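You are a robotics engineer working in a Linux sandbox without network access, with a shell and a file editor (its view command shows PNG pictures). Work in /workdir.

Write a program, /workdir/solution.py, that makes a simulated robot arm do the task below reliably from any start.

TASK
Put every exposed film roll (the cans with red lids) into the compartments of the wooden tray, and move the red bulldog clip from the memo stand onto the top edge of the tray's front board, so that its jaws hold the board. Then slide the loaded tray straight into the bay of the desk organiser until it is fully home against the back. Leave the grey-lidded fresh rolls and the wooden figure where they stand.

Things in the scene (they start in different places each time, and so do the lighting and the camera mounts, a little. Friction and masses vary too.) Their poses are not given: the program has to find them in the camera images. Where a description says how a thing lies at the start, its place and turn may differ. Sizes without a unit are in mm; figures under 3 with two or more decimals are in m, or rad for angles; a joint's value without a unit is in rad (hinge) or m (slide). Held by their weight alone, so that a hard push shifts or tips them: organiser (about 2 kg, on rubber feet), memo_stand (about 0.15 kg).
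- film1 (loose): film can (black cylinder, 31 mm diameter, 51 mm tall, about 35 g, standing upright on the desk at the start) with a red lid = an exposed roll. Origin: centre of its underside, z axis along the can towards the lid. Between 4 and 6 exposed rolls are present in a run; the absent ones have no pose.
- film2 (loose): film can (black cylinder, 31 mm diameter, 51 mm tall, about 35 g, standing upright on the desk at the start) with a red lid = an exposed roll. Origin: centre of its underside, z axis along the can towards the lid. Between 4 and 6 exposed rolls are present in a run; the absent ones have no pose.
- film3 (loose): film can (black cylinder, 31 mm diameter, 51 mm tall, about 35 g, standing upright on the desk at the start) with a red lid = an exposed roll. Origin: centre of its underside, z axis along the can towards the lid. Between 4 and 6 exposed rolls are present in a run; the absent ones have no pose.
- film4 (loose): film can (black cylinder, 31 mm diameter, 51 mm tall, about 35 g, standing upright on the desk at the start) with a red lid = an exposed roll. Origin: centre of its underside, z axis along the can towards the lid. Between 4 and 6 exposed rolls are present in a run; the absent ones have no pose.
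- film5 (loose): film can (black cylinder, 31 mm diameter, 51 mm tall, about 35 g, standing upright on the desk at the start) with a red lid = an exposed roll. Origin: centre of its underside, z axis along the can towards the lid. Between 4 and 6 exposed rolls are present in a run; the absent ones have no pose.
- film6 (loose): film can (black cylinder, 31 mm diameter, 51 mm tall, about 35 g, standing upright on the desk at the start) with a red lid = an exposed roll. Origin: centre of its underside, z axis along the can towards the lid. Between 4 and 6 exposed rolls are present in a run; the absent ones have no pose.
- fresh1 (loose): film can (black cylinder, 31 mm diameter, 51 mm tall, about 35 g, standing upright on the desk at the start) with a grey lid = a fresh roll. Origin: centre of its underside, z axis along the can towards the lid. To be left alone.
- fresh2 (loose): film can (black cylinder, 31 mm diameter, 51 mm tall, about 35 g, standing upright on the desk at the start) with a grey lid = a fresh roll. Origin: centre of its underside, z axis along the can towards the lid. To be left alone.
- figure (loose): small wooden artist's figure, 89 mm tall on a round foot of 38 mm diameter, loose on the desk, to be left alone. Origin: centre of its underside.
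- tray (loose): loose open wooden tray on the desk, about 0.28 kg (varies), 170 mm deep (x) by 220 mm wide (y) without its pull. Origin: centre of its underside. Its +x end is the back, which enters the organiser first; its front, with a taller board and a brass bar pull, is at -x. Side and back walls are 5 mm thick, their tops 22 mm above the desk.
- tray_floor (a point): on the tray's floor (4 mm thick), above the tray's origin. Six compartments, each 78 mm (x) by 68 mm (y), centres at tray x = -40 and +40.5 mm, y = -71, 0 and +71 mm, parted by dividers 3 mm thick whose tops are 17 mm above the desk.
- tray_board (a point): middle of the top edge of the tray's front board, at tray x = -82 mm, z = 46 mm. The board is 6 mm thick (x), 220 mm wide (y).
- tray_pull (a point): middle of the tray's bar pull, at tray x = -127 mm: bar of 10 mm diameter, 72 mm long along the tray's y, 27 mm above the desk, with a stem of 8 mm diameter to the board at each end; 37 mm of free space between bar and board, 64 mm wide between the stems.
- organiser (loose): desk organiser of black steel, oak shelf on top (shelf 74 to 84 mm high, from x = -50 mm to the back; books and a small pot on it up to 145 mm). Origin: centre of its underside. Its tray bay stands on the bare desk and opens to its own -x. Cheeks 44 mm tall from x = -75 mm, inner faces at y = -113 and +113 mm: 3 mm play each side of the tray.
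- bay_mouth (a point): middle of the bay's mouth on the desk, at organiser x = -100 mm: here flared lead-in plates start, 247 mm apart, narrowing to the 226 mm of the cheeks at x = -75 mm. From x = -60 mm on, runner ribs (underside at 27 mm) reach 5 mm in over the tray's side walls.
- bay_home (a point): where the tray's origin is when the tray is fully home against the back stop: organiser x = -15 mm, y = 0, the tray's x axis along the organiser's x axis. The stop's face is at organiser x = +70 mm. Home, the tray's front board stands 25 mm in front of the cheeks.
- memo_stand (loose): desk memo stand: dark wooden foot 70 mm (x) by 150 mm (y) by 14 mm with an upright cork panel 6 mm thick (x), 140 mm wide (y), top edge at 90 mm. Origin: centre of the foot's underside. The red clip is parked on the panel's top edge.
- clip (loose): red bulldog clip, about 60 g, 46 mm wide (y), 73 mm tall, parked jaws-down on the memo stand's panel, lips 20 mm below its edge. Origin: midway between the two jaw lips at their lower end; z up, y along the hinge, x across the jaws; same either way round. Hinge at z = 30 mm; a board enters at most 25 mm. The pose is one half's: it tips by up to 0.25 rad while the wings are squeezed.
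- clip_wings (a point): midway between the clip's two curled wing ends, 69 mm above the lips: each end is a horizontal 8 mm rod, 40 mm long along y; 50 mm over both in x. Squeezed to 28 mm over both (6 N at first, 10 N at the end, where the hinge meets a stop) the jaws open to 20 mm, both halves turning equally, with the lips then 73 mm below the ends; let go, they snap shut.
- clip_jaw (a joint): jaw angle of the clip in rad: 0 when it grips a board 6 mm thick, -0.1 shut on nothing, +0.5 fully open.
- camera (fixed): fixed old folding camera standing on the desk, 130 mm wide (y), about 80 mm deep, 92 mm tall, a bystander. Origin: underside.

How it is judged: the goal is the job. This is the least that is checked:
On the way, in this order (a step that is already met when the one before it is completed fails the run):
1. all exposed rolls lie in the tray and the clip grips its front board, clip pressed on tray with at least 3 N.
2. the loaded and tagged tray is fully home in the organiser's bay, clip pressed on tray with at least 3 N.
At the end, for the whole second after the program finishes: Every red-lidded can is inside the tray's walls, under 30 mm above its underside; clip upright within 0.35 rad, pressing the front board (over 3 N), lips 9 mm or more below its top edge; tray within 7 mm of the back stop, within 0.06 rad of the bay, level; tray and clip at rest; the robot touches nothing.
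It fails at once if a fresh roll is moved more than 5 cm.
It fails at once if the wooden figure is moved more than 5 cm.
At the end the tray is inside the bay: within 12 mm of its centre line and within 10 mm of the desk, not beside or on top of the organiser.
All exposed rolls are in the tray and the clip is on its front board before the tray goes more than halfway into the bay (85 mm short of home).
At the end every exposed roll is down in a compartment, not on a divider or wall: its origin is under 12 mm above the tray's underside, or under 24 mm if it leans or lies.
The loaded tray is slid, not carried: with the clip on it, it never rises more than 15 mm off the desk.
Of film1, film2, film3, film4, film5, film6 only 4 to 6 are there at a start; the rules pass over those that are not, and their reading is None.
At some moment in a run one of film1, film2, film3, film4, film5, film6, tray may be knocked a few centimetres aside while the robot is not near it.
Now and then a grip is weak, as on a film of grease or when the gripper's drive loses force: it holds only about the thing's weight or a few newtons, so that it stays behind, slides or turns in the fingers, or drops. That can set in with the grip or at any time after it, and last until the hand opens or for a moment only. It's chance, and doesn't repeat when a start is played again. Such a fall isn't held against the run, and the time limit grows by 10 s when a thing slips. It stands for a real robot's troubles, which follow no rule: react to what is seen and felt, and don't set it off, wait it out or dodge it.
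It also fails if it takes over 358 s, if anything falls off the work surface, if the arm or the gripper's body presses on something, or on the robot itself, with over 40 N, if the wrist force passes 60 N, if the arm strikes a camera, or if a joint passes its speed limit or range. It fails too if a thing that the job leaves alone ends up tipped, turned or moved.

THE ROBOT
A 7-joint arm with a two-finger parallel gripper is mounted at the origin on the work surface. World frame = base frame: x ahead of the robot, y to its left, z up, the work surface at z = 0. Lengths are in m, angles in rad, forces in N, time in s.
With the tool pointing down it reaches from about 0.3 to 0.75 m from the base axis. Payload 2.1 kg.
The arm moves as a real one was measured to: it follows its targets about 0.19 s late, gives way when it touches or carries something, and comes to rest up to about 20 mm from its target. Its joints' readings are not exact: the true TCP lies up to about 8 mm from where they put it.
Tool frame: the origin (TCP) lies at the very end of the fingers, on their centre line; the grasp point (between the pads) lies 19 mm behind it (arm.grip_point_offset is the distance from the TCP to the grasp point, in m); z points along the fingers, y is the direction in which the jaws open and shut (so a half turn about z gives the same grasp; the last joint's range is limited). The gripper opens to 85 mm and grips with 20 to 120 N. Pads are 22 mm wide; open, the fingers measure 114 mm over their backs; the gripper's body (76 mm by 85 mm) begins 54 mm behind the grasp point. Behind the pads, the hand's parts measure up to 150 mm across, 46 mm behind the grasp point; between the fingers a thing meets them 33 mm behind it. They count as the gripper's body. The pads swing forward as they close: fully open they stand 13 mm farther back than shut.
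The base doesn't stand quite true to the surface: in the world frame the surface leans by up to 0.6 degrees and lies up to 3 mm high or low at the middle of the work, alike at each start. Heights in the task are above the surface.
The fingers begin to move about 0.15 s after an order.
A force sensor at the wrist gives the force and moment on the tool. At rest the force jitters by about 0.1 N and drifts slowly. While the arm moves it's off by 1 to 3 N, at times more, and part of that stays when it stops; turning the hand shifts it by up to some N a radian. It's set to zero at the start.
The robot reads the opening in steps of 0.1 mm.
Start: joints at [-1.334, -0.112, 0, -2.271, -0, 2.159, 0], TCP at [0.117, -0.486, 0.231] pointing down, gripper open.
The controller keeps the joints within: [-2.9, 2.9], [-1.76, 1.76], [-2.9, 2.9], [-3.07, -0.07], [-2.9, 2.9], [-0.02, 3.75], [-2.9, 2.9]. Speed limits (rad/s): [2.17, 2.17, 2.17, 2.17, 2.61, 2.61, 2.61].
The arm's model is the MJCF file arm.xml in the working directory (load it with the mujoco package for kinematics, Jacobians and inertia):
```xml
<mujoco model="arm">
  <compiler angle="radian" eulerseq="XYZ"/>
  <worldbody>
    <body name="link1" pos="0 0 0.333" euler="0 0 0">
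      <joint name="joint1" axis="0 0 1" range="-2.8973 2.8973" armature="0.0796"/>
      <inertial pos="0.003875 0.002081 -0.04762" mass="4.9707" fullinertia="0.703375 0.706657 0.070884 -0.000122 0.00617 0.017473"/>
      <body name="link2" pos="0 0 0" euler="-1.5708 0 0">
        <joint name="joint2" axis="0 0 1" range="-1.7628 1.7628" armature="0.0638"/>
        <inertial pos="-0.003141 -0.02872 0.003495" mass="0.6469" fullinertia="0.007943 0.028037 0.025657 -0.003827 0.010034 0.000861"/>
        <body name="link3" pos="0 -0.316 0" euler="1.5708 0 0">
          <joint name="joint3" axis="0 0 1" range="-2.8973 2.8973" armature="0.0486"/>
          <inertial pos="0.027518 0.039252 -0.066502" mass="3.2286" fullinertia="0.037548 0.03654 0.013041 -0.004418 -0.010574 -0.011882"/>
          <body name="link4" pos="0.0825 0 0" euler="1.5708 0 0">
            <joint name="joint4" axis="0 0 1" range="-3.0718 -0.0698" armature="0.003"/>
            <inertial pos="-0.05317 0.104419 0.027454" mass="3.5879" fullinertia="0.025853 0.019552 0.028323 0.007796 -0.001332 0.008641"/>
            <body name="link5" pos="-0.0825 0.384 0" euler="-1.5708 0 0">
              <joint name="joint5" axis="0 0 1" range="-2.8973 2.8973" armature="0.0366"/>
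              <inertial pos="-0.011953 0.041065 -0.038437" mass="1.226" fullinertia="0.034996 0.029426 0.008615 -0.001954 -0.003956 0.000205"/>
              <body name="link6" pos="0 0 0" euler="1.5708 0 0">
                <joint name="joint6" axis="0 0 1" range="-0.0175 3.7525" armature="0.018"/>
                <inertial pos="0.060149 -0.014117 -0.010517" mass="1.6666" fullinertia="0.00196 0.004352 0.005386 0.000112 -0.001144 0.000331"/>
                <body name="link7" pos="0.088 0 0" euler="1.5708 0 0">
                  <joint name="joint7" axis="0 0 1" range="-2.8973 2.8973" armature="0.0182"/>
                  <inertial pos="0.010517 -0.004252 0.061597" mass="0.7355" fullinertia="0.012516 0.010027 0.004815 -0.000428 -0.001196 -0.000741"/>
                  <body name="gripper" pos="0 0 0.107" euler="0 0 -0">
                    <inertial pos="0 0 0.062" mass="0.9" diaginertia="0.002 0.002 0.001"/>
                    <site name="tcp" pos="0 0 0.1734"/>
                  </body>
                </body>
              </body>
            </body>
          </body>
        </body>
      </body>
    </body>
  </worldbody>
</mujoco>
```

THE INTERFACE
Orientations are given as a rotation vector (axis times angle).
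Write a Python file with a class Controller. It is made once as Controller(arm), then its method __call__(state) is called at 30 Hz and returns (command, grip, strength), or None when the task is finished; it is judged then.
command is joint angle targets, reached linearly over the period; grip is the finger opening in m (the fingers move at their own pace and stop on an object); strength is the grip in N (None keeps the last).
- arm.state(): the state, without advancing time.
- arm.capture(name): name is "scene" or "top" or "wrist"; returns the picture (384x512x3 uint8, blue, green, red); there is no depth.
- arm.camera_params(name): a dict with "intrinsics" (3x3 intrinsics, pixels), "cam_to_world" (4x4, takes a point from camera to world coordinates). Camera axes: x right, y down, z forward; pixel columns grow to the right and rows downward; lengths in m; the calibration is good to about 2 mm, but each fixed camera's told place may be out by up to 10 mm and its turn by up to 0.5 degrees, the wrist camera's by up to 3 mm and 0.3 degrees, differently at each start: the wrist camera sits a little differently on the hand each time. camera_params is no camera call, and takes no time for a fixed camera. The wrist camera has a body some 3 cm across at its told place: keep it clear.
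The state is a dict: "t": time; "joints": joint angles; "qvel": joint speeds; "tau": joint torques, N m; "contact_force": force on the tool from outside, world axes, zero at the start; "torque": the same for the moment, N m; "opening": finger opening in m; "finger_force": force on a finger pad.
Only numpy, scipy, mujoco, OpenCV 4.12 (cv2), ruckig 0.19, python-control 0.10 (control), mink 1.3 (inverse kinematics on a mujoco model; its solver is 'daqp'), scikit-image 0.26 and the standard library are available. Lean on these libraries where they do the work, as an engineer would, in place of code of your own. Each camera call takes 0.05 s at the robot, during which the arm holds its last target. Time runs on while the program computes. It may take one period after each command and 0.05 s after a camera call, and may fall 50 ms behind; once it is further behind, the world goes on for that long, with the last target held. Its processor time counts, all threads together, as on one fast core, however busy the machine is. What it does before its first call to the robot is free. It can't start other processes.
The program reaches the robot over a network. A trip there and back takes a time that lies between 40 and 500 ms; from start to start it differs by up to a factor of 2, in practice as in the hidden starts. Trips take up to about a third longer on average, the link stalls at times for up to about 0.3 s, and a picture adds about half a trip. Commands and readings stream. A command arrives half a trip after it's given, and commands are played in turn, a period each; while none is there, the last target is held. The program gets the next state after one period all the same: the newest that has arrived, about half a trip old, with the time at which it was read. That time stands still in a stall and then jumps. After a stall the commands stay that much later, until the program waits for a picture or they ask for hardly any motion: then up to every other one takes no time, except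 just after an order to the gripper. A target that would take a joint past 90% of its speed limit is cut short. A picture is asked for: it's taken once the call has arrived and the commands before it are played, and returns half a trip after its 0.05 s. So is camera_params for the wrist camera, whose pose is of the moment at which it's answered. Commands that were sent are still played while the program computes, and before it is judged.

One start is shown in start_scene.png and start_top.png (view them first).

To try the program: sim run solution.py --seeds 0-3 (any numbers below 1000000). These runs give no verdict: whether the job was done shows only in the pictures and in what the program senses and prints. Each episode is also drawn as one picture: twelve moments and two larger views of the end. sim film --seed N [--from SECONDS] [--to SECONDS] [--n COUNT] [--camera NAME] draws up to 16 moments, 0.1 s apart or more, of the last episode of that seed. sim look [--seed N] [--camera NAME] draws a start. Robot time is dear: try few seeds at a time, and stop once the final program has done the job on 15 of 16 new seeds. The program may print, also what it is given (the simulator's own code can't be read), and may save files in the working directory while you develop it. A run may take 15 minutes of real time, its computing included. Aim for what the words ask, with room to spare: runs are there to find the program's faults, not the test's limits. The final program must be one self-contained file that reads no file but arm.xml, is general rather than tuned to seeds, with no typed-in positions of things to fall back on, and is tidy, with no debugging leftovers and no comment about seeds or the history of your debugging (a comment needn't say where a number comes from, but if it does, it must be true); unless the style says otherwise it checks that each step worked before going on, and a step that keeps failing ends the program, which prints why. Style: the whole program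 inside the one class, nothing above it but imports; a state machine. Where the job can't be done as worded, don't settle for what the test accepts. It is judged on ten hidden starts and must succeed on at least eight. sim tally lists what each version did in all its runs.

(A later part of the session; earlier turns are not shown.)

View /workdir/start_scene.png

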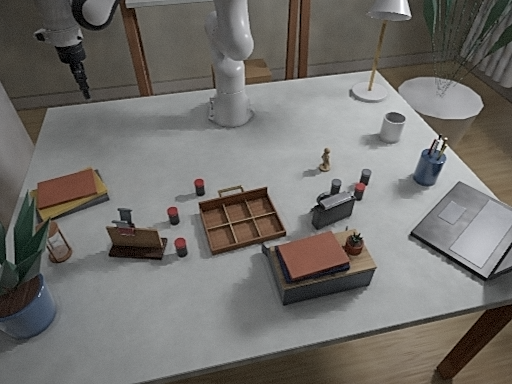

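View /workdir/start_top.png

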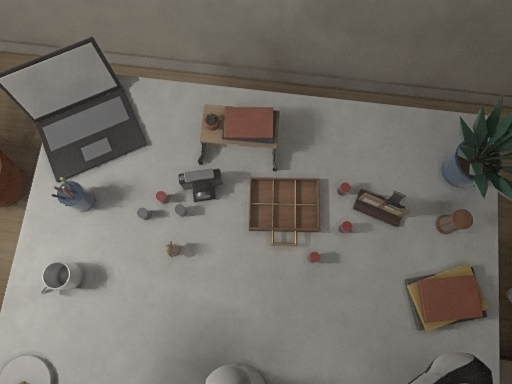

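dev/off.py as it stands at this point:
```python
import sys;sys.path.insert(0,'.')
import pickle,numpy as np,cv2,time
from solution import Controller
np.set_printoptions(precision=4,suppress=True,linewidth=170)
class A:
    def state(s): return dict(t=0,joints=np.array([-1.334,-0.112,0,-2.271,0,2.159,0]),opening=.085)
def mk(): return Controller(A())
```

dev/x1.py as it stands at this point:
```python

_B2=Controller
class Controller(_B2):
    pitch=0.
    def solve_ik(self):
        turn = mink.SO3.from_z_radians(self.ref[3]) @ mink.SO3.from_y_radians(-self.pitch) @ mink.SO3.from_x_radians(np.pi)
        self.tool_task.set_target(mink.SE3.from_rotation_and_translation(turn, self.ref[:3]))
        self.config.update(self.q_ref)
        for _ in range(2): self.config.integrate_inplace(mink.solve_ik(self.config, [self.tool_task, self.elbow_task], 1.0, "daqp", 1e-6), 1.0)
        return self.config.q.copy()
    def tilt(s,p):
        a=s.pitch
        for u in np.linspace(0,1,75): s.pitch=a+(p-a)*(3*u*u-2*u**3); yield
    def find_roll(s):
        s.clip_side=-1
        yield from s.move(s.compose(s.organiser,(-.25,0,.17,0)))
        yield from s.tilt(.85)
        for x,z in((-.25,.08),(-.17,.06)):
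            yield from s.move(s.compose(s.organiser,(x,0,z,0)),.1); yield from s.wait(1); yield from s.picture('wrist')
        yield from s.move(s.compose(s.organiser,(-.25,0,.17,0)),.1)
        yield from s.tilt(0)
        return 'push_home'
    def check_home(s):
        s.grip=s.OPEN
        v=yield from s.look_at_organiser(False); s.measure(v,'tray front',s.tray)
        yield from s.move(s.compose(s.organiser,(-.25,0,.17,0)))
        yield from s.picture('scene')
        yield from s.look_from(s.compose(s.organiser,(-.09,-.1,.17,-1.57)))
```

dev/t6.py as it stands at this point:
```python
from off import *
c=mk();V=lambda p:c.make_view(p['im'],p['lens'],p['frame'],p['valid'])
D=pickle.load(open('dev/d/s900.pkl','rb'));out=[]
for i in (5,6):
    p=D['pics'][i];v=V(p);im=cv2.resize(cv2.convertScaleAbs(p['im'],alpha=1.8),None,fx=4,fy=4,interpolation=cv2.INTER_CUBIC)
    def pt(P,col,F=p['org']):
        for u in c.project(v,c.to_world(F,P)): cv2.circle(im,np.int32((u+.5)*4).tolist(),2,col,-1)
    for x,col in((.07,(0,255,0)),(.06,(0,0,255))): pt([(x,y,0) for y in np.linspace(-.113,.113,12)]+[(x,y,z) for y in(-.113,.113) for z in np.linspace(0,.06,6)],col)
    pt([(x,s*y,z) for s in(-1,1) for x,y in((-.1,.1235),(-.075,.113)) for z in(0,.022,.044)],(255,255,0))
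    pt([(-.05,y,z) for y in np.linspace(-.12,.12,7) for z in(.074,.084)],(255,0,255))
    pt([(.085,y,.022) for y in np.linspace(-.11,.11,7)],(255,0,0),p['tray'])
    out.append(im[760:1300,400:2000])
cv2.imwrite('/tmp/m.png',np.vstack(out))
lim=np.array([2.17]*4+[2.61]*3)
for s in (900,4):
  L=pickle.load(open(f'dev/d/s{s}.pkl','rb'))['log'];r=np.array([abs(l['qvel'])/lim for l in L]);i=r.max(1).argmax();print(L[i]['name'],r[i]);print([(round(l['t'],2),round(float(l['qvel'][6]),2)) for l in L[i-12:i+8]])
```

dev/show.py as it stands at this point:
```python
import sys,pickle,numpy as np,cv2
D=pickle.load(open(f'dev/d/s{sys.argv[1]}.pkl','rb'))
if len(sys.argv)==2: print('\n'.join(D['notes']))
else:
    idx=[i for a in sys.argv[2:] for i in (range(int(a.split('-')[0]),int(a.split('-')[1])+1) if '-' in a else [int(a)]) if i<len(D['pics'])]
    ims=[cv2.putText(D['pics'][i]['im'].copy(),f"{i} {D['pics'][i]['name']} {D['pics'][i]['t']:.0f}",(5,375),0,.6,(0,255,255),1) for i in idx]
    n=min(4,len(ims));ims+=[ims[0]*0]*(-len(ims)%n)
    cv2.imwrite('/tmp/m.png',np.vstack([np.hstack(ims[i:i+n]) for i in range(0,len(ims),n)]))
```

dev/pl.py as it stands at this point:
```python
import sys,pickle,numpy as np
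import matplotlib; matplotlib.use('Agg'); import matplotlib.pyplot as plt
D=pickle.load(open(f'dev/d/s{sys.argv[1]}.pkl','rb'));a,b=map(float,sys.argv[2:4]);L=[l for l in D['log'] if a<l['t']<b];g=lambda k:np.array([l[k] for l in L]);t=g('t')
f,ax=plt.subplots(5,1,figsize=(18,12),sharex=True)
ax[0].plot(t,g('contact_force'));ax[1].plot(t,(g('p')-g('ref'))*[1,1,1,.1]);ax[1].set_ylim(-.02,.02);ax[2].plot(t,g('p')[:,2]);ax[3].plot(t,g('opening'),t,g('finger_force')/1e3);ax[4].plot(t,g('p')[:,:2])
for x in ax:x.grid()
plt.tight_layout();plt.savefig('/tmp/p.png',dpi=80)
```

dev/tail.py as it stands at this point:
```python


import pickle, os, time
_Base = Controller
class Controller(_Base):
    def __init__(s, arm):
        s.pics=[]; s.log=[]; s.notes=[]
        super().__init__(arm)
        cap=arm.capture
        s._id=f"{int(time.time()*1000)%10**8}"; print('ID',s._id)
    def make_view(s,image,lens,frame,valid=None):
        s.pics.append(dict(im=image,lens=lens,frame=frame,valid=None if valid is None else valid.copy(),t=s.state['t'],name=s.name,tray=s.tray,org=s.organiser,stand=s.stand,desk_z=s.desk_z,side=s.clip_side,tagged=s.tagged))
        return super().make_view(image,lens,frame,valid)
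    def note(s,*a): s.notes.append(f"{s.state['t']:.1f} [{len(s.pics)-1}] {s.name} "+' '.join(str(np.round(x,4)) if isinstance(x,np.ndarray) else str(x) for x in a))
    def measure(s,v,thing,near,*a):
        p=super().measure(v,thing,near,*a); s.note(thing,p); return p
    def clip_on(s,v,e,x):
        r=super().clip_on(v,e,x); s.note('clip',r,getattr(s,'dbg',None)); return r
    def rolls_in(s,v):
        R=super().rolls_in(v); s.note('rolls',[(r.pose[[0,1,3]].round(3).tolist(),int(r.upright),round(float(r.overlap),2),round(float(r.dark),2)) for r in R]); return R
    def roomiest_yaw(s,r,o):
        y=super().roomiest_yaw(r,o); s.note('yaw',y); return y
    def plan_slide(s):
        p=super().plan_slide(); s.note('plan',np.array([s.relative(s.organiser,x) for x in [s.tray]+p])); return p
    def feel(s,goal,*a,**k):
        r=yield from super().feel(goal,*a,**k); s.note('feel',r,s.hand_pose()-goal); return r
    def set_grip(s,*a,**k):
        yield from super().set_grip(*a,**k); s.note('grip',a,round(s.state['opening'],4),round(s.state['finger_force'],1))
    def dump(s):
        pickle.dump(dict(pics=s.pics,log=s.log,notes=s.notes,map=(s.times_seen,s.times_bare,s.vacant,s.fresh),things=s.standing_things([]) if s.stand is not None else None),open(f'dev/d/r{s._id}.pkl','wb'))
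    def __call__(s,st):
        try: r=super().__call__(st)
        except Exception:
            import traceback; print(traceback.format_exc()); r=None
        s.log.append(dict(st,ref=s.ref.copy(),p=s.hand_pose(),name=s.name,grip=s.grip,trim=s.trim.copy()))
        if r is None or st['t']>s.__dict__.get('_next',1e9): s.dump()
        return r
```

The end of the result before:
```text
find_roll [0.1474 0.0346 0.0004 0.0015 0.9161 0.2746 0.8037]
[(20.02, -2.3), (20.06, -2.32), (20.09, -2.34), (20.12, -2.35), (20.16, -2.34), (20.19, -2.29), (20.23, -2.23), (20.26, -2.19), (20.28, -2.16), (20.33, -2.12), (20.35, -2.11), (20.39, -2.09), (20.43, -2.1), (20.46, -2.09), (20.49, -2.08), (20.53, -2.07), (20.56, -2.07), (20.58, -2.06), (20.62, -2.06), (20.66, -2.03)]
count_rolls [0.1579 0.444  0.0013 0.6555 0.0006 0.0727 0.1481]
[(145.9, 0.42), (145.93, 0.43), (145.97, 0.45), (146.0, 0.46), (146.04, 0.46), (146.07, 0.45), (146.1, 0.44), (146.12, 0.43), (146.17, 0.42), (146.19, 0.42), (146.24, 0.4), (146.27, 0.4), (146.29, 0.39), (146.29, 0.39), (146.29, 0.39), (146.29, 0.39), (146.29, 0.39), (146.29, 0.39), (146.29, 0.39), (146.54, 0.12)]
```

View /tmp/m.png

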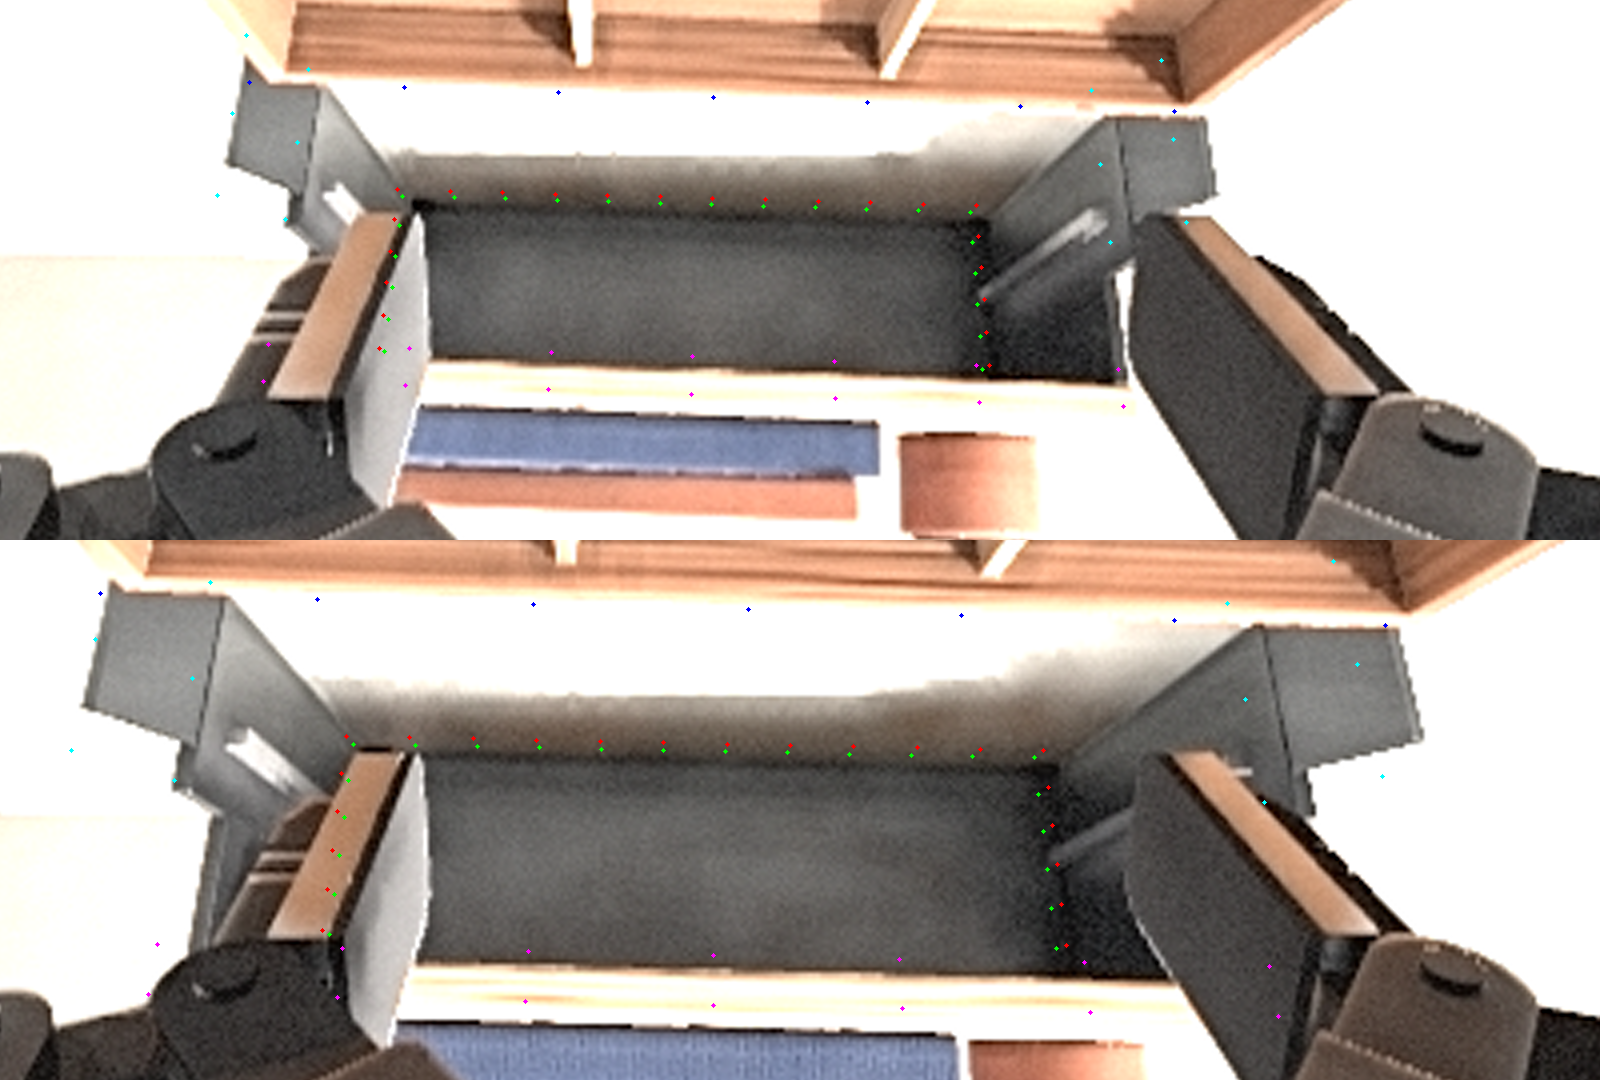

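```bash
cd /workdir; python - <<'E'
s=open('dev/x1.py').read()
a=s.index("        yield from s.move(s.compose(s.organiser,(-.25,0,.17,0)))\n        yield from s.tilt(.85)");b=s.index("        return 'push_home'")
s=s[:a]+"""        s.grip=0
        yield from s.move(s.compose(s.organiser,(-.1,0,.2,0)))
        yield from s.tilt(.8)
        yield from s.move(s.compose(s.organiser,(-.11,0,.045,0)),.1) if False else s.move(s.compose(s.organiser,(-.16,0,.06,0)),.1); yield from s.wait(1); yield from s.picture('wrist')
        yield from s.move(s.compose(s.organiser,(-.15,0,.2,0)),.1)
        yield from s.tilt(0)
"""+s[b:]
s=s.replace("(-.1,0,.2,0)","(-.15,0,.2,0)")
s+='''
    def release_pull(s):
        h=s.ref.copy()
        for dy,dw in [(0,0),(.012,0),(-.012,0),(0,.05),(0,-.05),(.012,-.08),(-.012,.08),(0,0)]:
            yield from s.move(h+np.r_[s.to_world((0,0,0,s.organiser[3]),(.009,dy,0)),dw],.02,turn=.15); yield from s.wait(.8)
            s.note('wiggle',s.relative(s.organiser,s.hand_pose()),s.force(8))
        yield from super().release_pull()
'''
open('dev/x2.py','w').write(s)
E
cat solution.py dev/tail.py dev/x2.py > dev/run.py; sim run dev/run.py --seeds 0 | tee dev/last.txt; mv dev/d/r*.pkl dev/d/s900.pkl; python dev/show.py 900; python -c "
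import pickle,cv2,numpy as np
p=pickle.load(open('dev/d/s900.pkl','rb'))['pics']
g=lambda im:np.uint8(255*(im/255.)**.55)
cv2.imwrite('/tmp/m.png',np.vstack([cv2.resize(g(p[5]['im'])[170:320,60:500],None,fx=4,fy=4,interpolation=cv2.INTER_CUBIC),cv2.resize(g(p[-1]['im'])[100:250,150:370],None,fx=8,fy=8,interpolation=cv2.INTER_CUBIC)]))"
```

View /tmp/m.png

```text
seed 0: ran (62.41 s, 0.53 s of it while the program computed)
  peaks (forces smoothed over 0.04 s; joint_speed as a share of its limit): {'wrist_N': 9.12, 'joint_speed': 0.92}
  printed:
    ID 22223110
       8.0 s  survey: 6 exposed rolls in sight
seed 0 drawn, picture: /workdir/pics/film_9_0.png
1 run
1.1 [-1] calibrate grip (0.0,) 0.0 0.0
4.9 [2] survey tray [ 0.5722 -0.007   0.0046 -0.1219]
6.8 [3] survey organiser [ 0.7875 -0.0332  0.0026 -0.1111]
8.0 [4] survey organiser [ 0.7871 -0.0332  0.002  -0.1099]
25.6 [5] push_home feel False [-0.001  -0.0003  0.0011 -0.0057]
26.7 [5] push_home grip (0.0, 80.0, 0.05) 0.007 78.2
27.4 [5] push_home feel False [-0.0124  0.0041  0.0037 -0.0107]
30.6 [5] push_home feel False [-0.0093  0.0011  0.0034 -0.0054]
34.3 [5] push_home feel False [-0.0126  0.0013  0.0032 -0.0056]
36.8 [5] push_home feel True [-0.034   0.004   0.0032 -0.0048]
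38.2 [5] push_home wiggle [-1.5130e-01  2.0000e-04  1.5900e-02 -1.5759e+00] [-3.0488  0.0364  1.7004]
39.8 [5] push_home wiggle [-0.1514  0.0023  0.0159 -1.582 ] [-5.3478 -4.1784  3.9862]
42.0 [5] push_home wiggle [-0.1511 -0.0016  0.0159 -1.5746] [-5.0795  4.7673  1.8943]
43.5 [5] push_home wiggle [-1.512e-01 -1.000e-04  1.590e-02 -1.549e+00] [-2.3259 -0.1186  0.2144]
45.2 [5] push_home wiggle [-1.512e-01  1.000e-03  1.590e-02 -1.611e+00] [-2.1428 -0.198   0.4468]
46.8 [5] push_home wiggle [-0.1518  0.0078  0.0159 -1.6426] [-2.6588 -2.6991  1.5982]
49.0 [5] push_home wiggle [-0.1489 -0.0059  0.0159 -1.516 ] [-1.9669  3.2568  0.3554]
50.5 [5] push_home wiggle [-1.4740e-01 -4.0000e-04  1.5800e-02 -1.5763e+00] [-0.5768 -1.3568  0.2672]
51.8 [5] push_home grip (0.03,) 0.03 0.0
56.4 [6] check_home organiser [ 0.7911 -0.0343  0.0014 -0.1078]
56.4 [6] check_home tray front [ 0.7684 -0.0322  0.0047 -0.1113]
```

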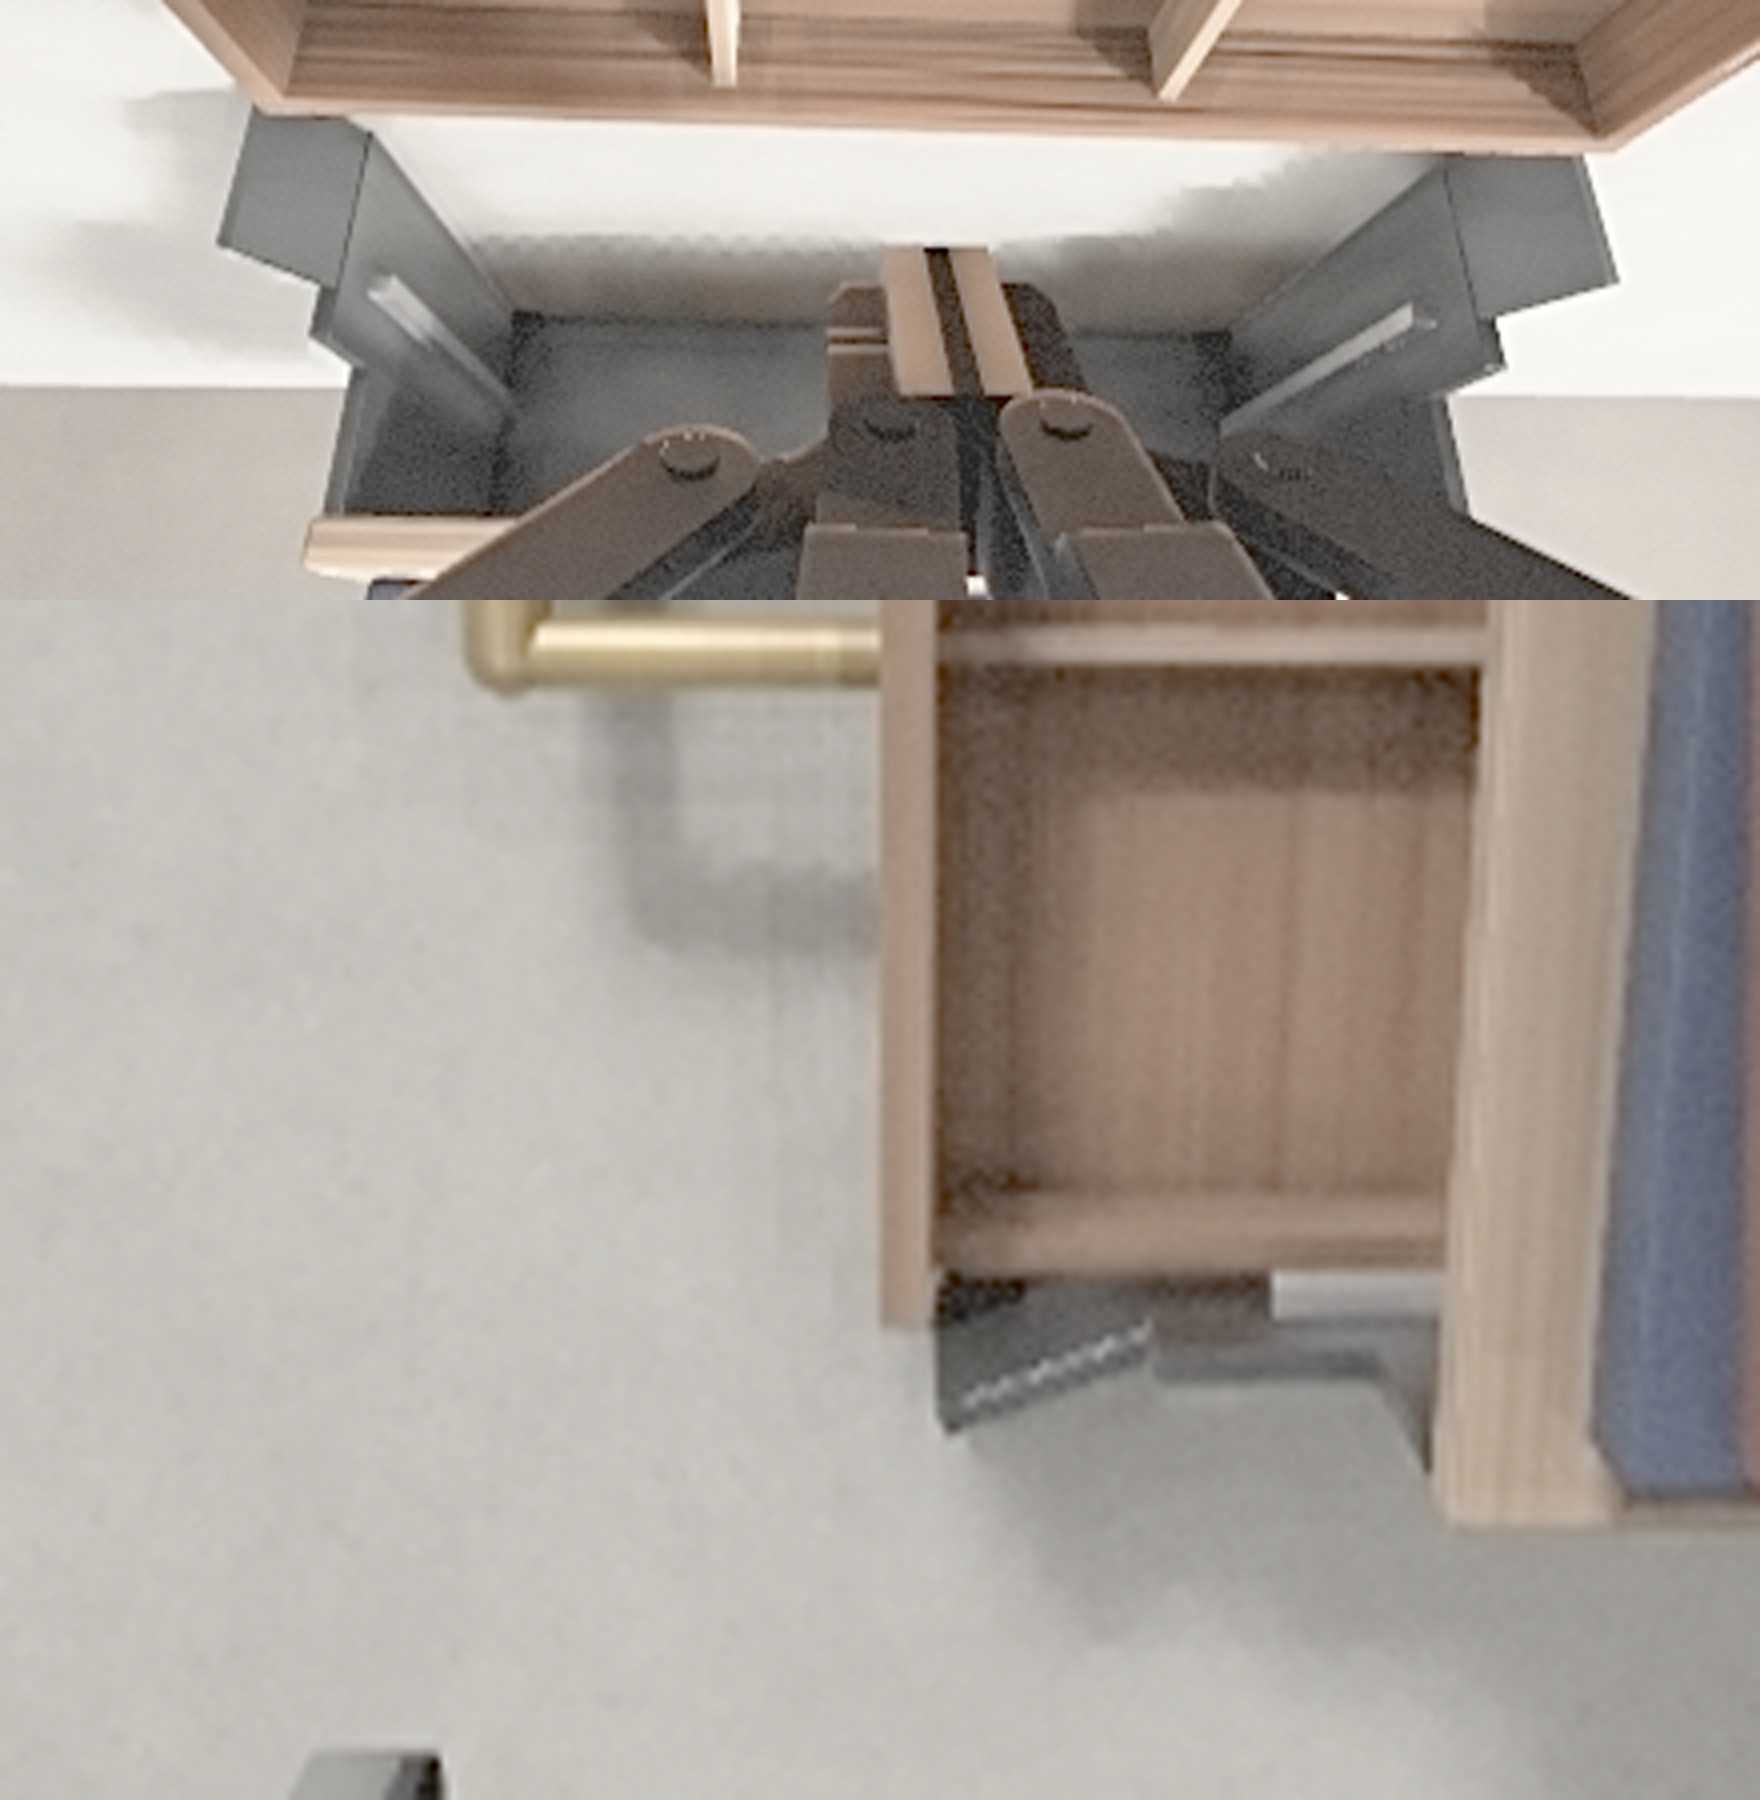

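```bash
cd /workdir; cat > dev/t7.py <<'E'
from off import *
import matplotlib; matplotlib.use('Agg'); import matplotlib.pyplot as plt
c=mk();V=lambda p:c.make_view(p['im'],p['lens'],p['frame'],p['valid'])
D=pickle.load(open('dev/d/s900.pkl','rb'));p=D['pics'][2];v=V(p);T=np.array([ 0.5722,-0.007,0.0046,-0.1219])
f,ax=plt.subplots(1,2,figsize=(22,11))
for a,z in zip(ax,(.022,.046)):
    ys=np.arange(-.125,.125,.0003);xs=np.arange(-.14,.1,.0003);Y,X=np.meshgrid(ys,xs)
    u=c.project(v,c.to_world(T,np.stack([X,Y,X*0+z],-1))).astype(np.float32)
    a.imshow(np.uint8(np.clip(cv2.remap(p['im'],u,None,cv2.INTER_CUBIC)[...,::-1]*1.4,0,255)),extent=[-125,125,100,-140]);a.set_yticks([-132,-122,-85,-79,-1,1.5,80,85]);a.set_xticks([-110,-105,-37,-34,34,37,105,110]);a.grid(alpha=.4,color='c')
plt.tight_layout();plt.savefig('/tmp/p.png',dpi=85)
E
python dev/t7.py
```

View /tmp/p.png

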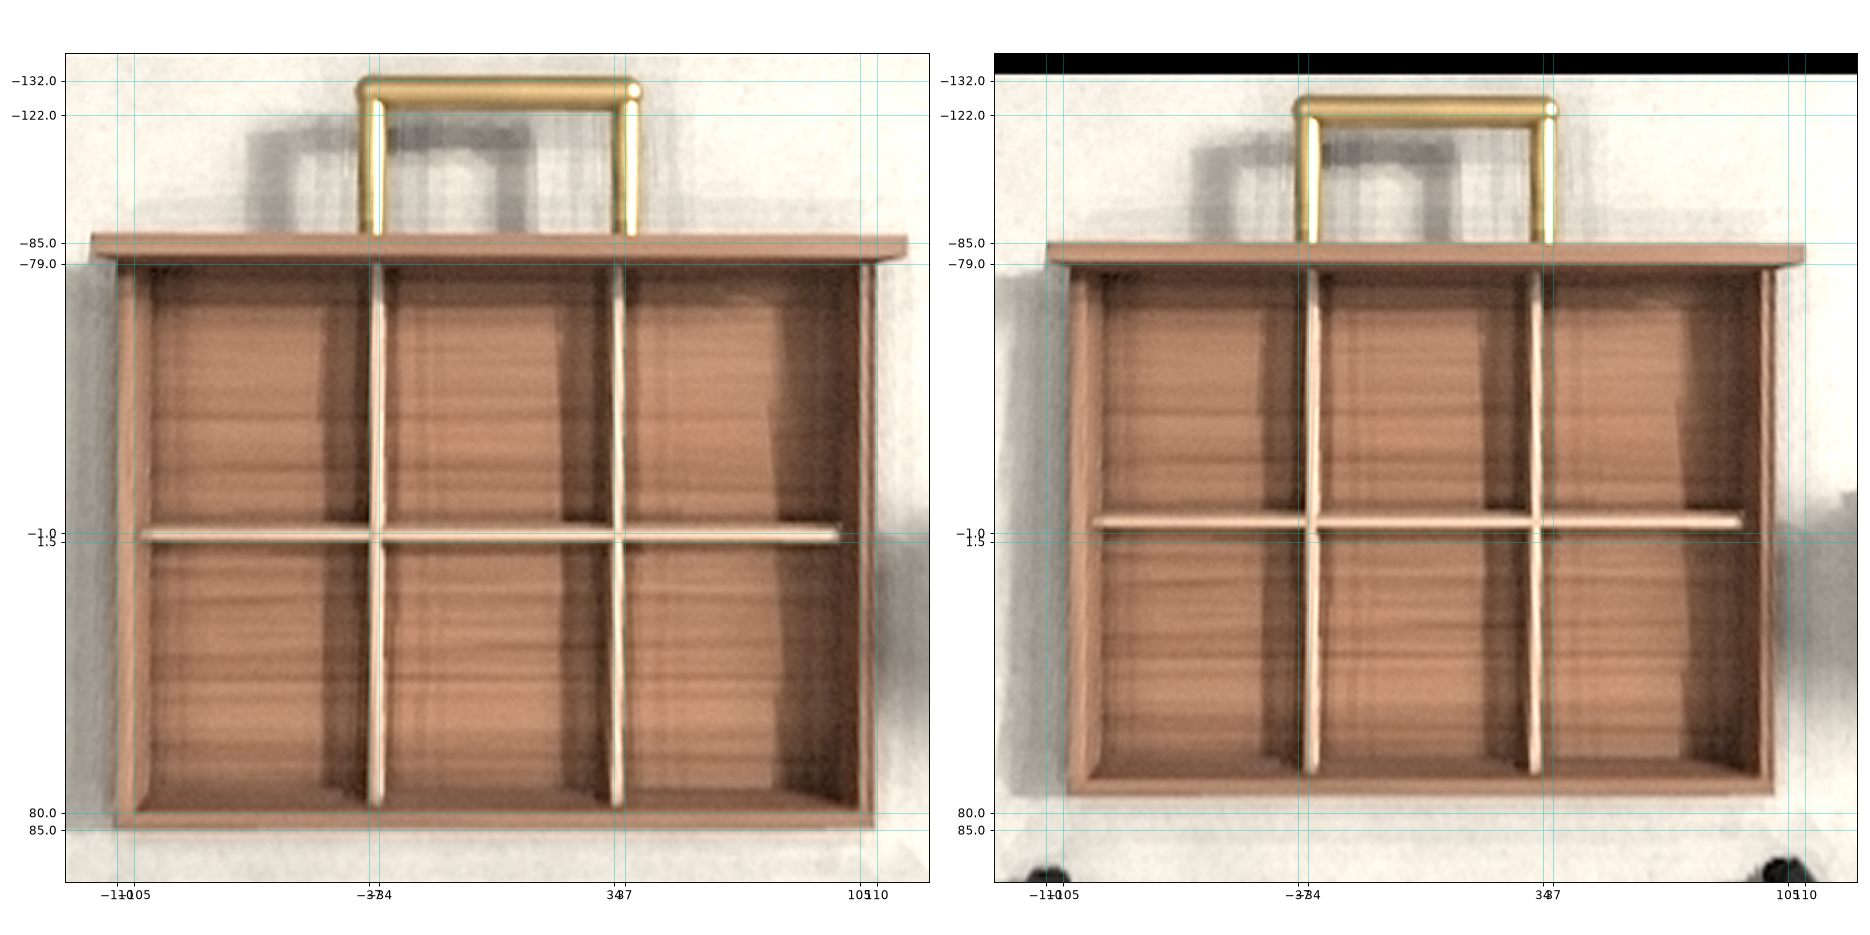

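```bash
cd /workdir; python - <<'E'
s=open('dev/x2.py').read()
a=s.index("        s.grip=0\n");b=s.index("        return 'push_home'")
s=s[:a]+"""        v=yield from s.look_from(s.compose(s.organiser,(-.1,.1,.12,0)))
        yield from s.move(s.compose(s.organiser,(-.2,0,.17,0)))
"""+s[b:]
s=s[:s.index("    def release_pull")]+'''
    def release_pull(s):
        h=s.ref.copy()
        def go(dx,dz,p):
            a=s.pitch;r=s.ref.copy();g=h+np.r_[s.to_world((0,0,0,s.organiser[3]),(dx,0,dz)),0]
            for u in np.linspace(0,1,25): s.pitch=a+(p-a)*u; s.ref=r+(g-r)*u; yield
            yield from s.wait(.7)
            R=s.tool_frame(s.state['joints'])[:3,2]
            s.note('wiggle',dx,dz,p,s.relative(s.organiser,s.hand_pose()),s.force(8),np.array(s.state['torque']),round(R[0],3))
        s.solve_ik=s.ik2
        for dz,p in [(-.003,0),(-.005,.02),(-.005,.04),(-.006,.06),(-.008,.09)]:
            yield from go(-.004,dz,p); yield from go(.013,dz,p)
        yield from go(.008,0,0)
        yield from super().release_pull()
    def ik2(self):
        turn = mink.SO3.from_z_radians(self.organiser[3]) @ mink.SO3.from_y_radians(-self.pitch) @ mink.SO3.from_z_radians(self.ref[3]-self.organiser[3]) @ mink.SO3.from_x_radians(np.pi)
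        self.tool_task.set_target(mink.SE3.from_rotation_and_translation(turn, self.ref[:3]))
        self.config.update(self.q_ref)
        for _ in range(2): self.config.integrate_inplace(mink.solve_ik(self.config, [self.tool_task, self.elbow_task], 1.0, "daqp", 1e-6), 1.0)
        return self.config.q.copy()
'''
s=s.replace("(-.1,.1,.12,0)","(-.13,.05,.13,0)")
open('dev/x3.py','w').write(s)
E
cat solution.py dev/tail.py dev/x3.py > dev/run.py; sed -i 's/^import pickle, os, time/import pickle, os, time; np.set_printoptions(suppress=True,linewidth=200)/' dev/tail.py dev/run.py; sim run dev/run.py --seeds 0 | tee dev/last.txt; mv dev/d/r*.pkl dev/d/s900.pkl; python dev/show.py 900; python -c "
import pickle,cv2,numpy as np
p=pickle.load(open('dev/d/s900.pkl','rb'))['pics']
g=lambda im:np.uint8(255*(im/255.)**.55)
cv2.imwrite('/tmp/m.png',np.vstack([cv2.resize(g(p[5]['im'])[100:280,30:470],None,fx=4,fy=4,interpolation=cv2.INTER_CUBIC),cv2.resize(g(p[-1]['im'])[150:250,150:370],None,fx=8,fy=8,interpolation=cv2.INTER_CUBIC)]))"
```

View /tmp/m.png

```text
seed 0: ran (57.01 s, 0.52 s of it while the program computed)
  peaks (forces smoothed over 0.04 s; joint_speed as a share of its limit): {'wrist_N': 9.38, 'joint_speed': 0.61}
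  printed:
    ID 22410812
       8.1 s  survey: 6 exposed rolls in sight
seed 0 drawn, picture: /workdir/pics/film_10_0.png
1 run
1.1 [-1] calibrate grip (0.0,) 0.0 0.0
4.9 [2] survey tray [ 0.5722 -0.007   0.0046 -0.1222]
6.8 [3] survey organiser [ 0.7871 -0.0332  0.002  -0.1111]
8.1 [4] survey organiser [ 0.7871 -0.0332  0.0017 -0.1074]
16.9 [5] push_home feel False [ 0.0001 -0.0001  0.0016  0.0014]
18.1 [5] push_home grip (0.0, 80.0, 0.05) 0.007 78.2
18.9 [5] push_home feel False [-0.0089  0.0036  0.0037 -0.0066]
22.0 [5] push_home feel False [-0.0058  0.0012  0.0035 -0.0024]
25.7 [5] push_home feel False [-0.0121  0.0018  0.0032 -0.0025]
28.2 [5] push_home feel True [-0.0341  0.0043  0.0032 -0.0026]
29.8 [5] push_home wiggle -0.004 -0.003 0 [-0.1519  0.0005  0.016  -1.5734] [ 2.4218 -0.3193  1.5679] [ 0.0064 -0.2497 -0.0029] 0.005
31.3 [5] push_home wiggle 0.013 -0.003 0 [-0.1511  0.0006  0.0161 -1.5734] [-6.0091  1.0026  3.9881] [ 0.3706  1.8454 -0.0112] -0.024
32.8 [5] push_home wiggle -0.004 -0.005 0.02 [-0.1518  0.0008  0.0155 -1.5734] [ 1.3152 -0.367   2.8712] [ 0.0287  0.0015 -0.0141] 0.024
34.4 [5] push_home wiggle 0.013 -0.005 0.02 [-0.1509  0.0009  0.0161 -1.5734] [-6.0157  0.2994  5.2875] [ 0.2186  1.9916 -0.0035] -0.003
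35.9 [5] push_home wiggle -0.004 -0.005 0.04 [-0.1522  0.001   0.0146 -1.574 ] [ 1.5396 -0.2705  2.8908] [ 0.0242 -0.0058 -0.0073] 0.043
37.4 [5] push_home wiggle 0.013 -0.005 0.04 [-0.1506  0.0011  0.0156 -1.5741] [-5.4988  0.1313  4.6121] [ 0.1429  1.8708 -0.0243] 0.017
39.0 [5] push_home wiggle -0.004 -0.006 0.06 [-0.1517  0.0011  0.0146 -1.5742] [1.1051 0.0254 4.4293] [0.0918 0.2548 0.0082] 0.064
40.5 [5] push_home wiggle 0.013 -0.006 0.06 [-0.1451  0.0015  0.0149 -1.5744] [-3.2448 -0.0914  4.1828] [ 0.0553  1.3474 -0.0007] 0.049
42.0 [5] push_home wiggle -0.004 -0.008 0.09 [-0.1478  0.0013  0.0146 -1.5735] [ 3.2819 -0.1925  4.342 ] [ 0.0402 -0.2085  0.0265] 0.1
43.6 [5] push_home wiggle 0.013 -0.008 0.09 [-0.1448  0.0014  0.0147 -1.5738] [-3.5656  0.0493  5.4737] [0.1275 1.5444 0.0054] 0.079
45.1 [5] push_home wiggle 0.008 0 0 [-0.1457  0.0009  0.016  -1.5742] [ 0.6184 -0.0031 -0.6194] [ 0.1472  0.0986 -0.0195] -0.0
46.3 [5] push_home grip (0.03,) 0.03 0.0
50.9 [6] check_home organiser [ 0.787  -0.0333  0.0018 -0.11  ]
50.9 [6] check_home tray front [ 0.7708 -0.0315  0.0046 -0.1109]
```

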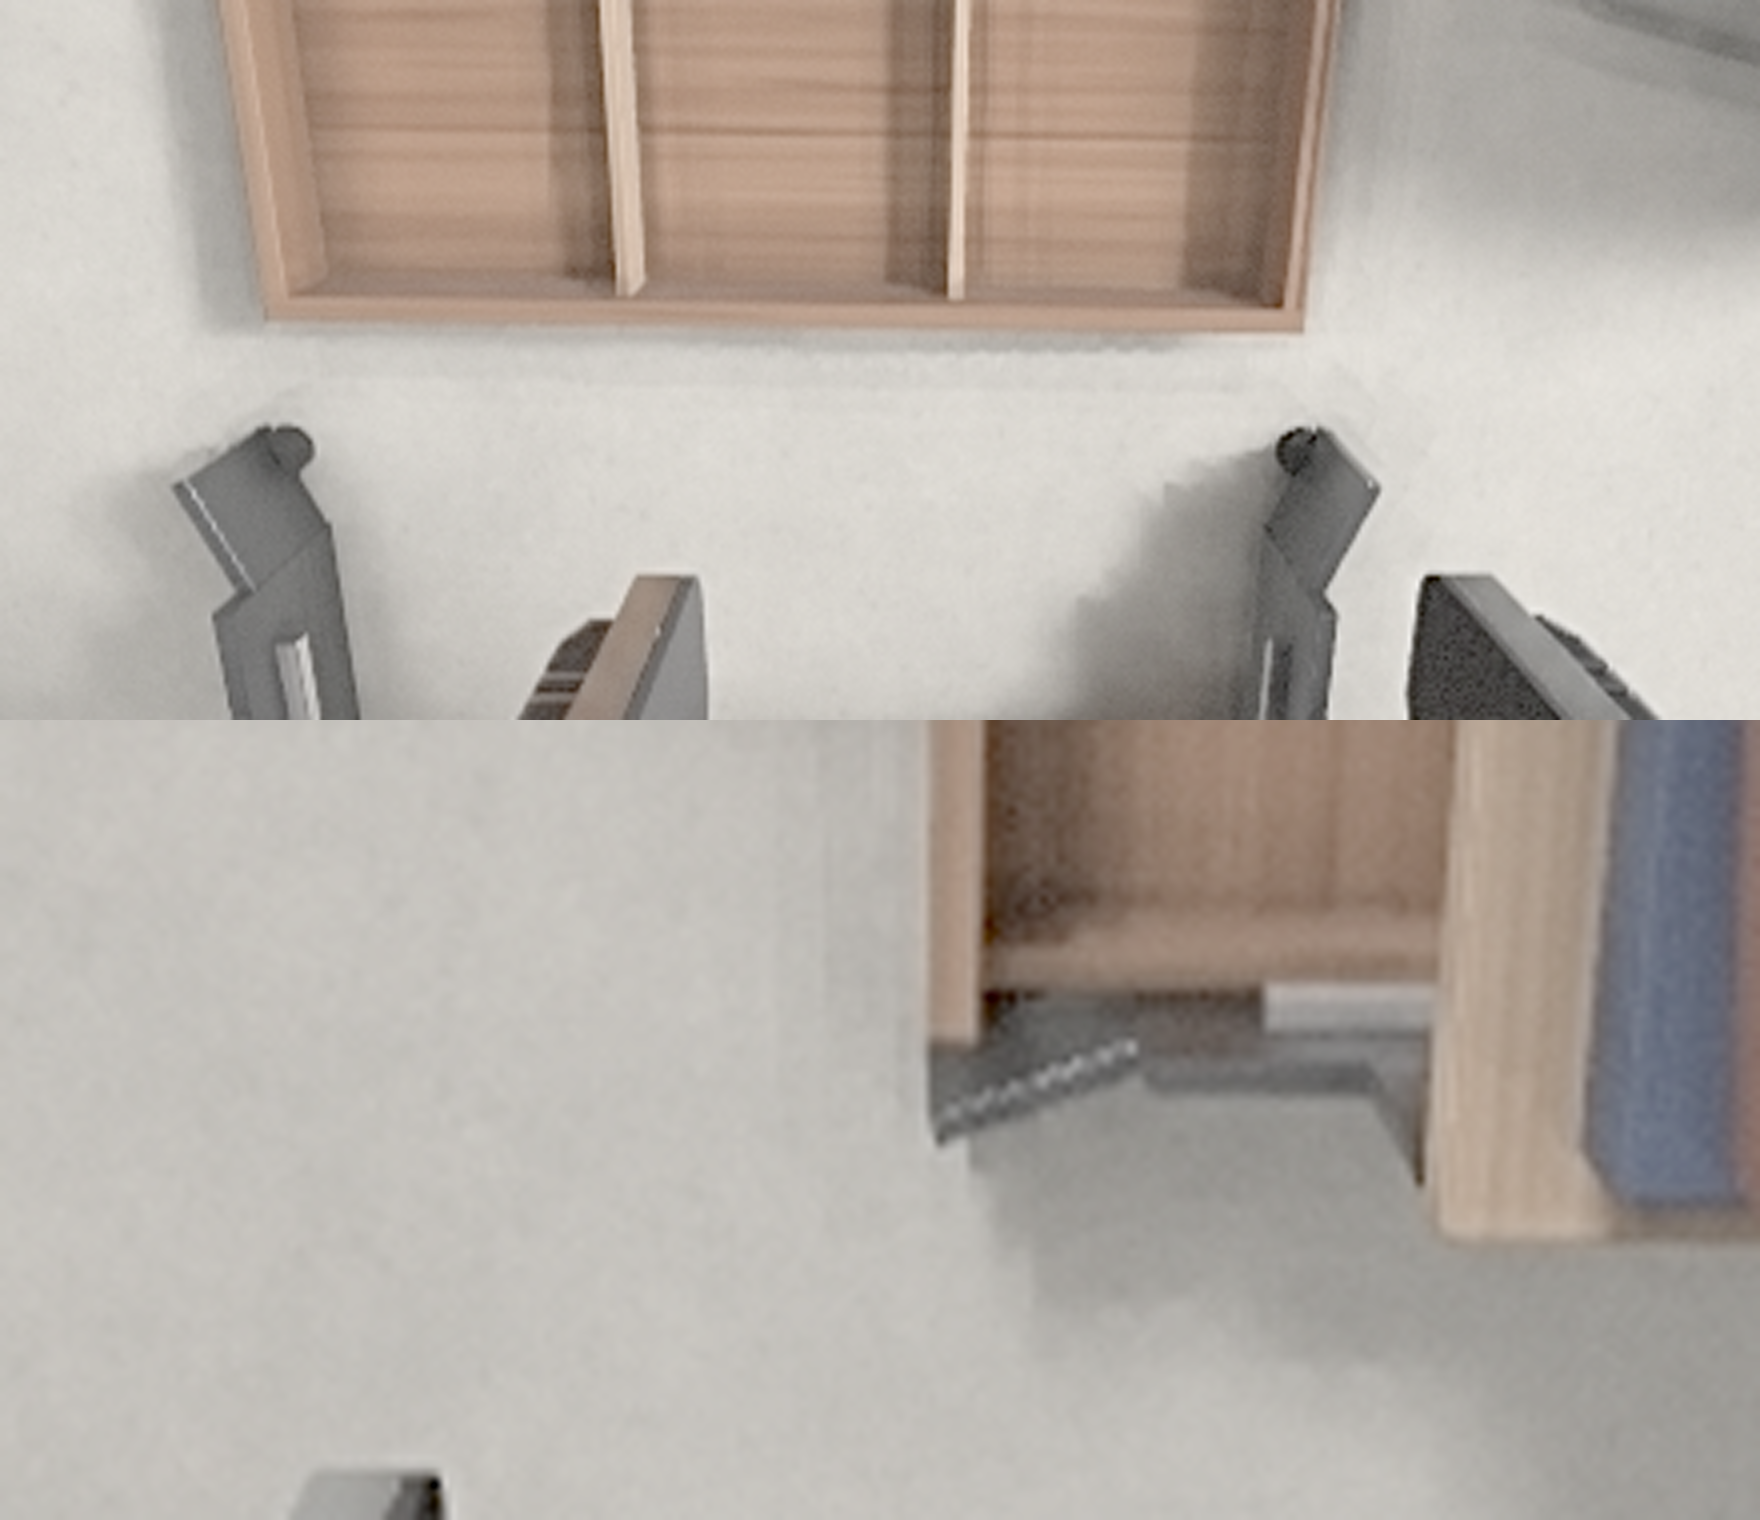

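```bash
cd /workdir; cat > dev/t8.py <<'E'
from off import *
c=mk();V=lambda p:c.make_view(p['im'],p['lens'],p['frame'],p['valid'])
def gap(self,view,org):
    def profile(image,xs,ys,z):
        pts=self.lattice(xs,ys,z).reshape(len(xs),len(ys),3)
        return np.median(self.sample(image,self.project(view,self.to_world(org,pts))),axis=1)
    xs=np.arange(-.2,-.12,.00025)
    b=profile(view.chroma,xs,np.linspace(-.022,.022,12),.027);b=ndimage.uniform_filter1d(b,24)
    bar=xs[b>.5*b.max()+.5*np.median(b)].mean()
    xs=np.arange(-.065,-.03,.00025)
    e=profile(view.value,xs,np.linspace(-.04,.1,40),.079);r=e[16:]-e[:-16];sh=xs[8+r.argmax()]
    return np.array([bar,sh,(sh-bar)-.092])*1e3
from scipy import ndimage
for s in (900,0,1,2,3,4):
    D=pickle.load(open(f'dev/d/s{s}.pkl','rb'));P=[p for p in D['pics'] if p['name']=='check_home' and p['frame'][2,3]>.36];org=P[0]['org']
    for p in P:
        print(s,gap(c,V(p),org),'kin',1e3*(-.015-c.relative(org,p['tray'])[0]))
E
python dev/t8.py
```

```text
900 [-143.875  -50.75     1.125] kin 3.715722595366438
900 [-144.3455  -35.25     17.0955] kin 3.715722595366438
0 [-149.875  -51.       6.875] kin 9.97318014818501
1 [-149.875  -53.25     4.625] kin 10.077529245563353
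2 [-148.75  -50.5     6.25] kin 9.009232416037241
2 [-131.125  -32.25     6.875] kin -8.582559306930655
2 [-130.375  -32.25     6.125] kin -9.128219464621221
2 [-130.125  -32.25     5.875] kin -9.608446222700294
3 [-151.875  -52.5      7.375] kin 9.884986447108536
3 [-138.75  -38.75    8.  ] kin -3.366145323904314
3 [-136.875  -37.       7.875] kin -5.402401757030276
3 [-135.75  -36.      7.75] kin -5.8572311184843375
4 [-148.   -47.5    8.5] kin 4.752830347667457
4 [-128.  -55.  -19.] kin -14.170829196801469
4 [-126.375  -53.25   -18.875] kin -15.626560569948047
4 [-124.5   -50.75  -18.25] kin -17.911779763399682
```

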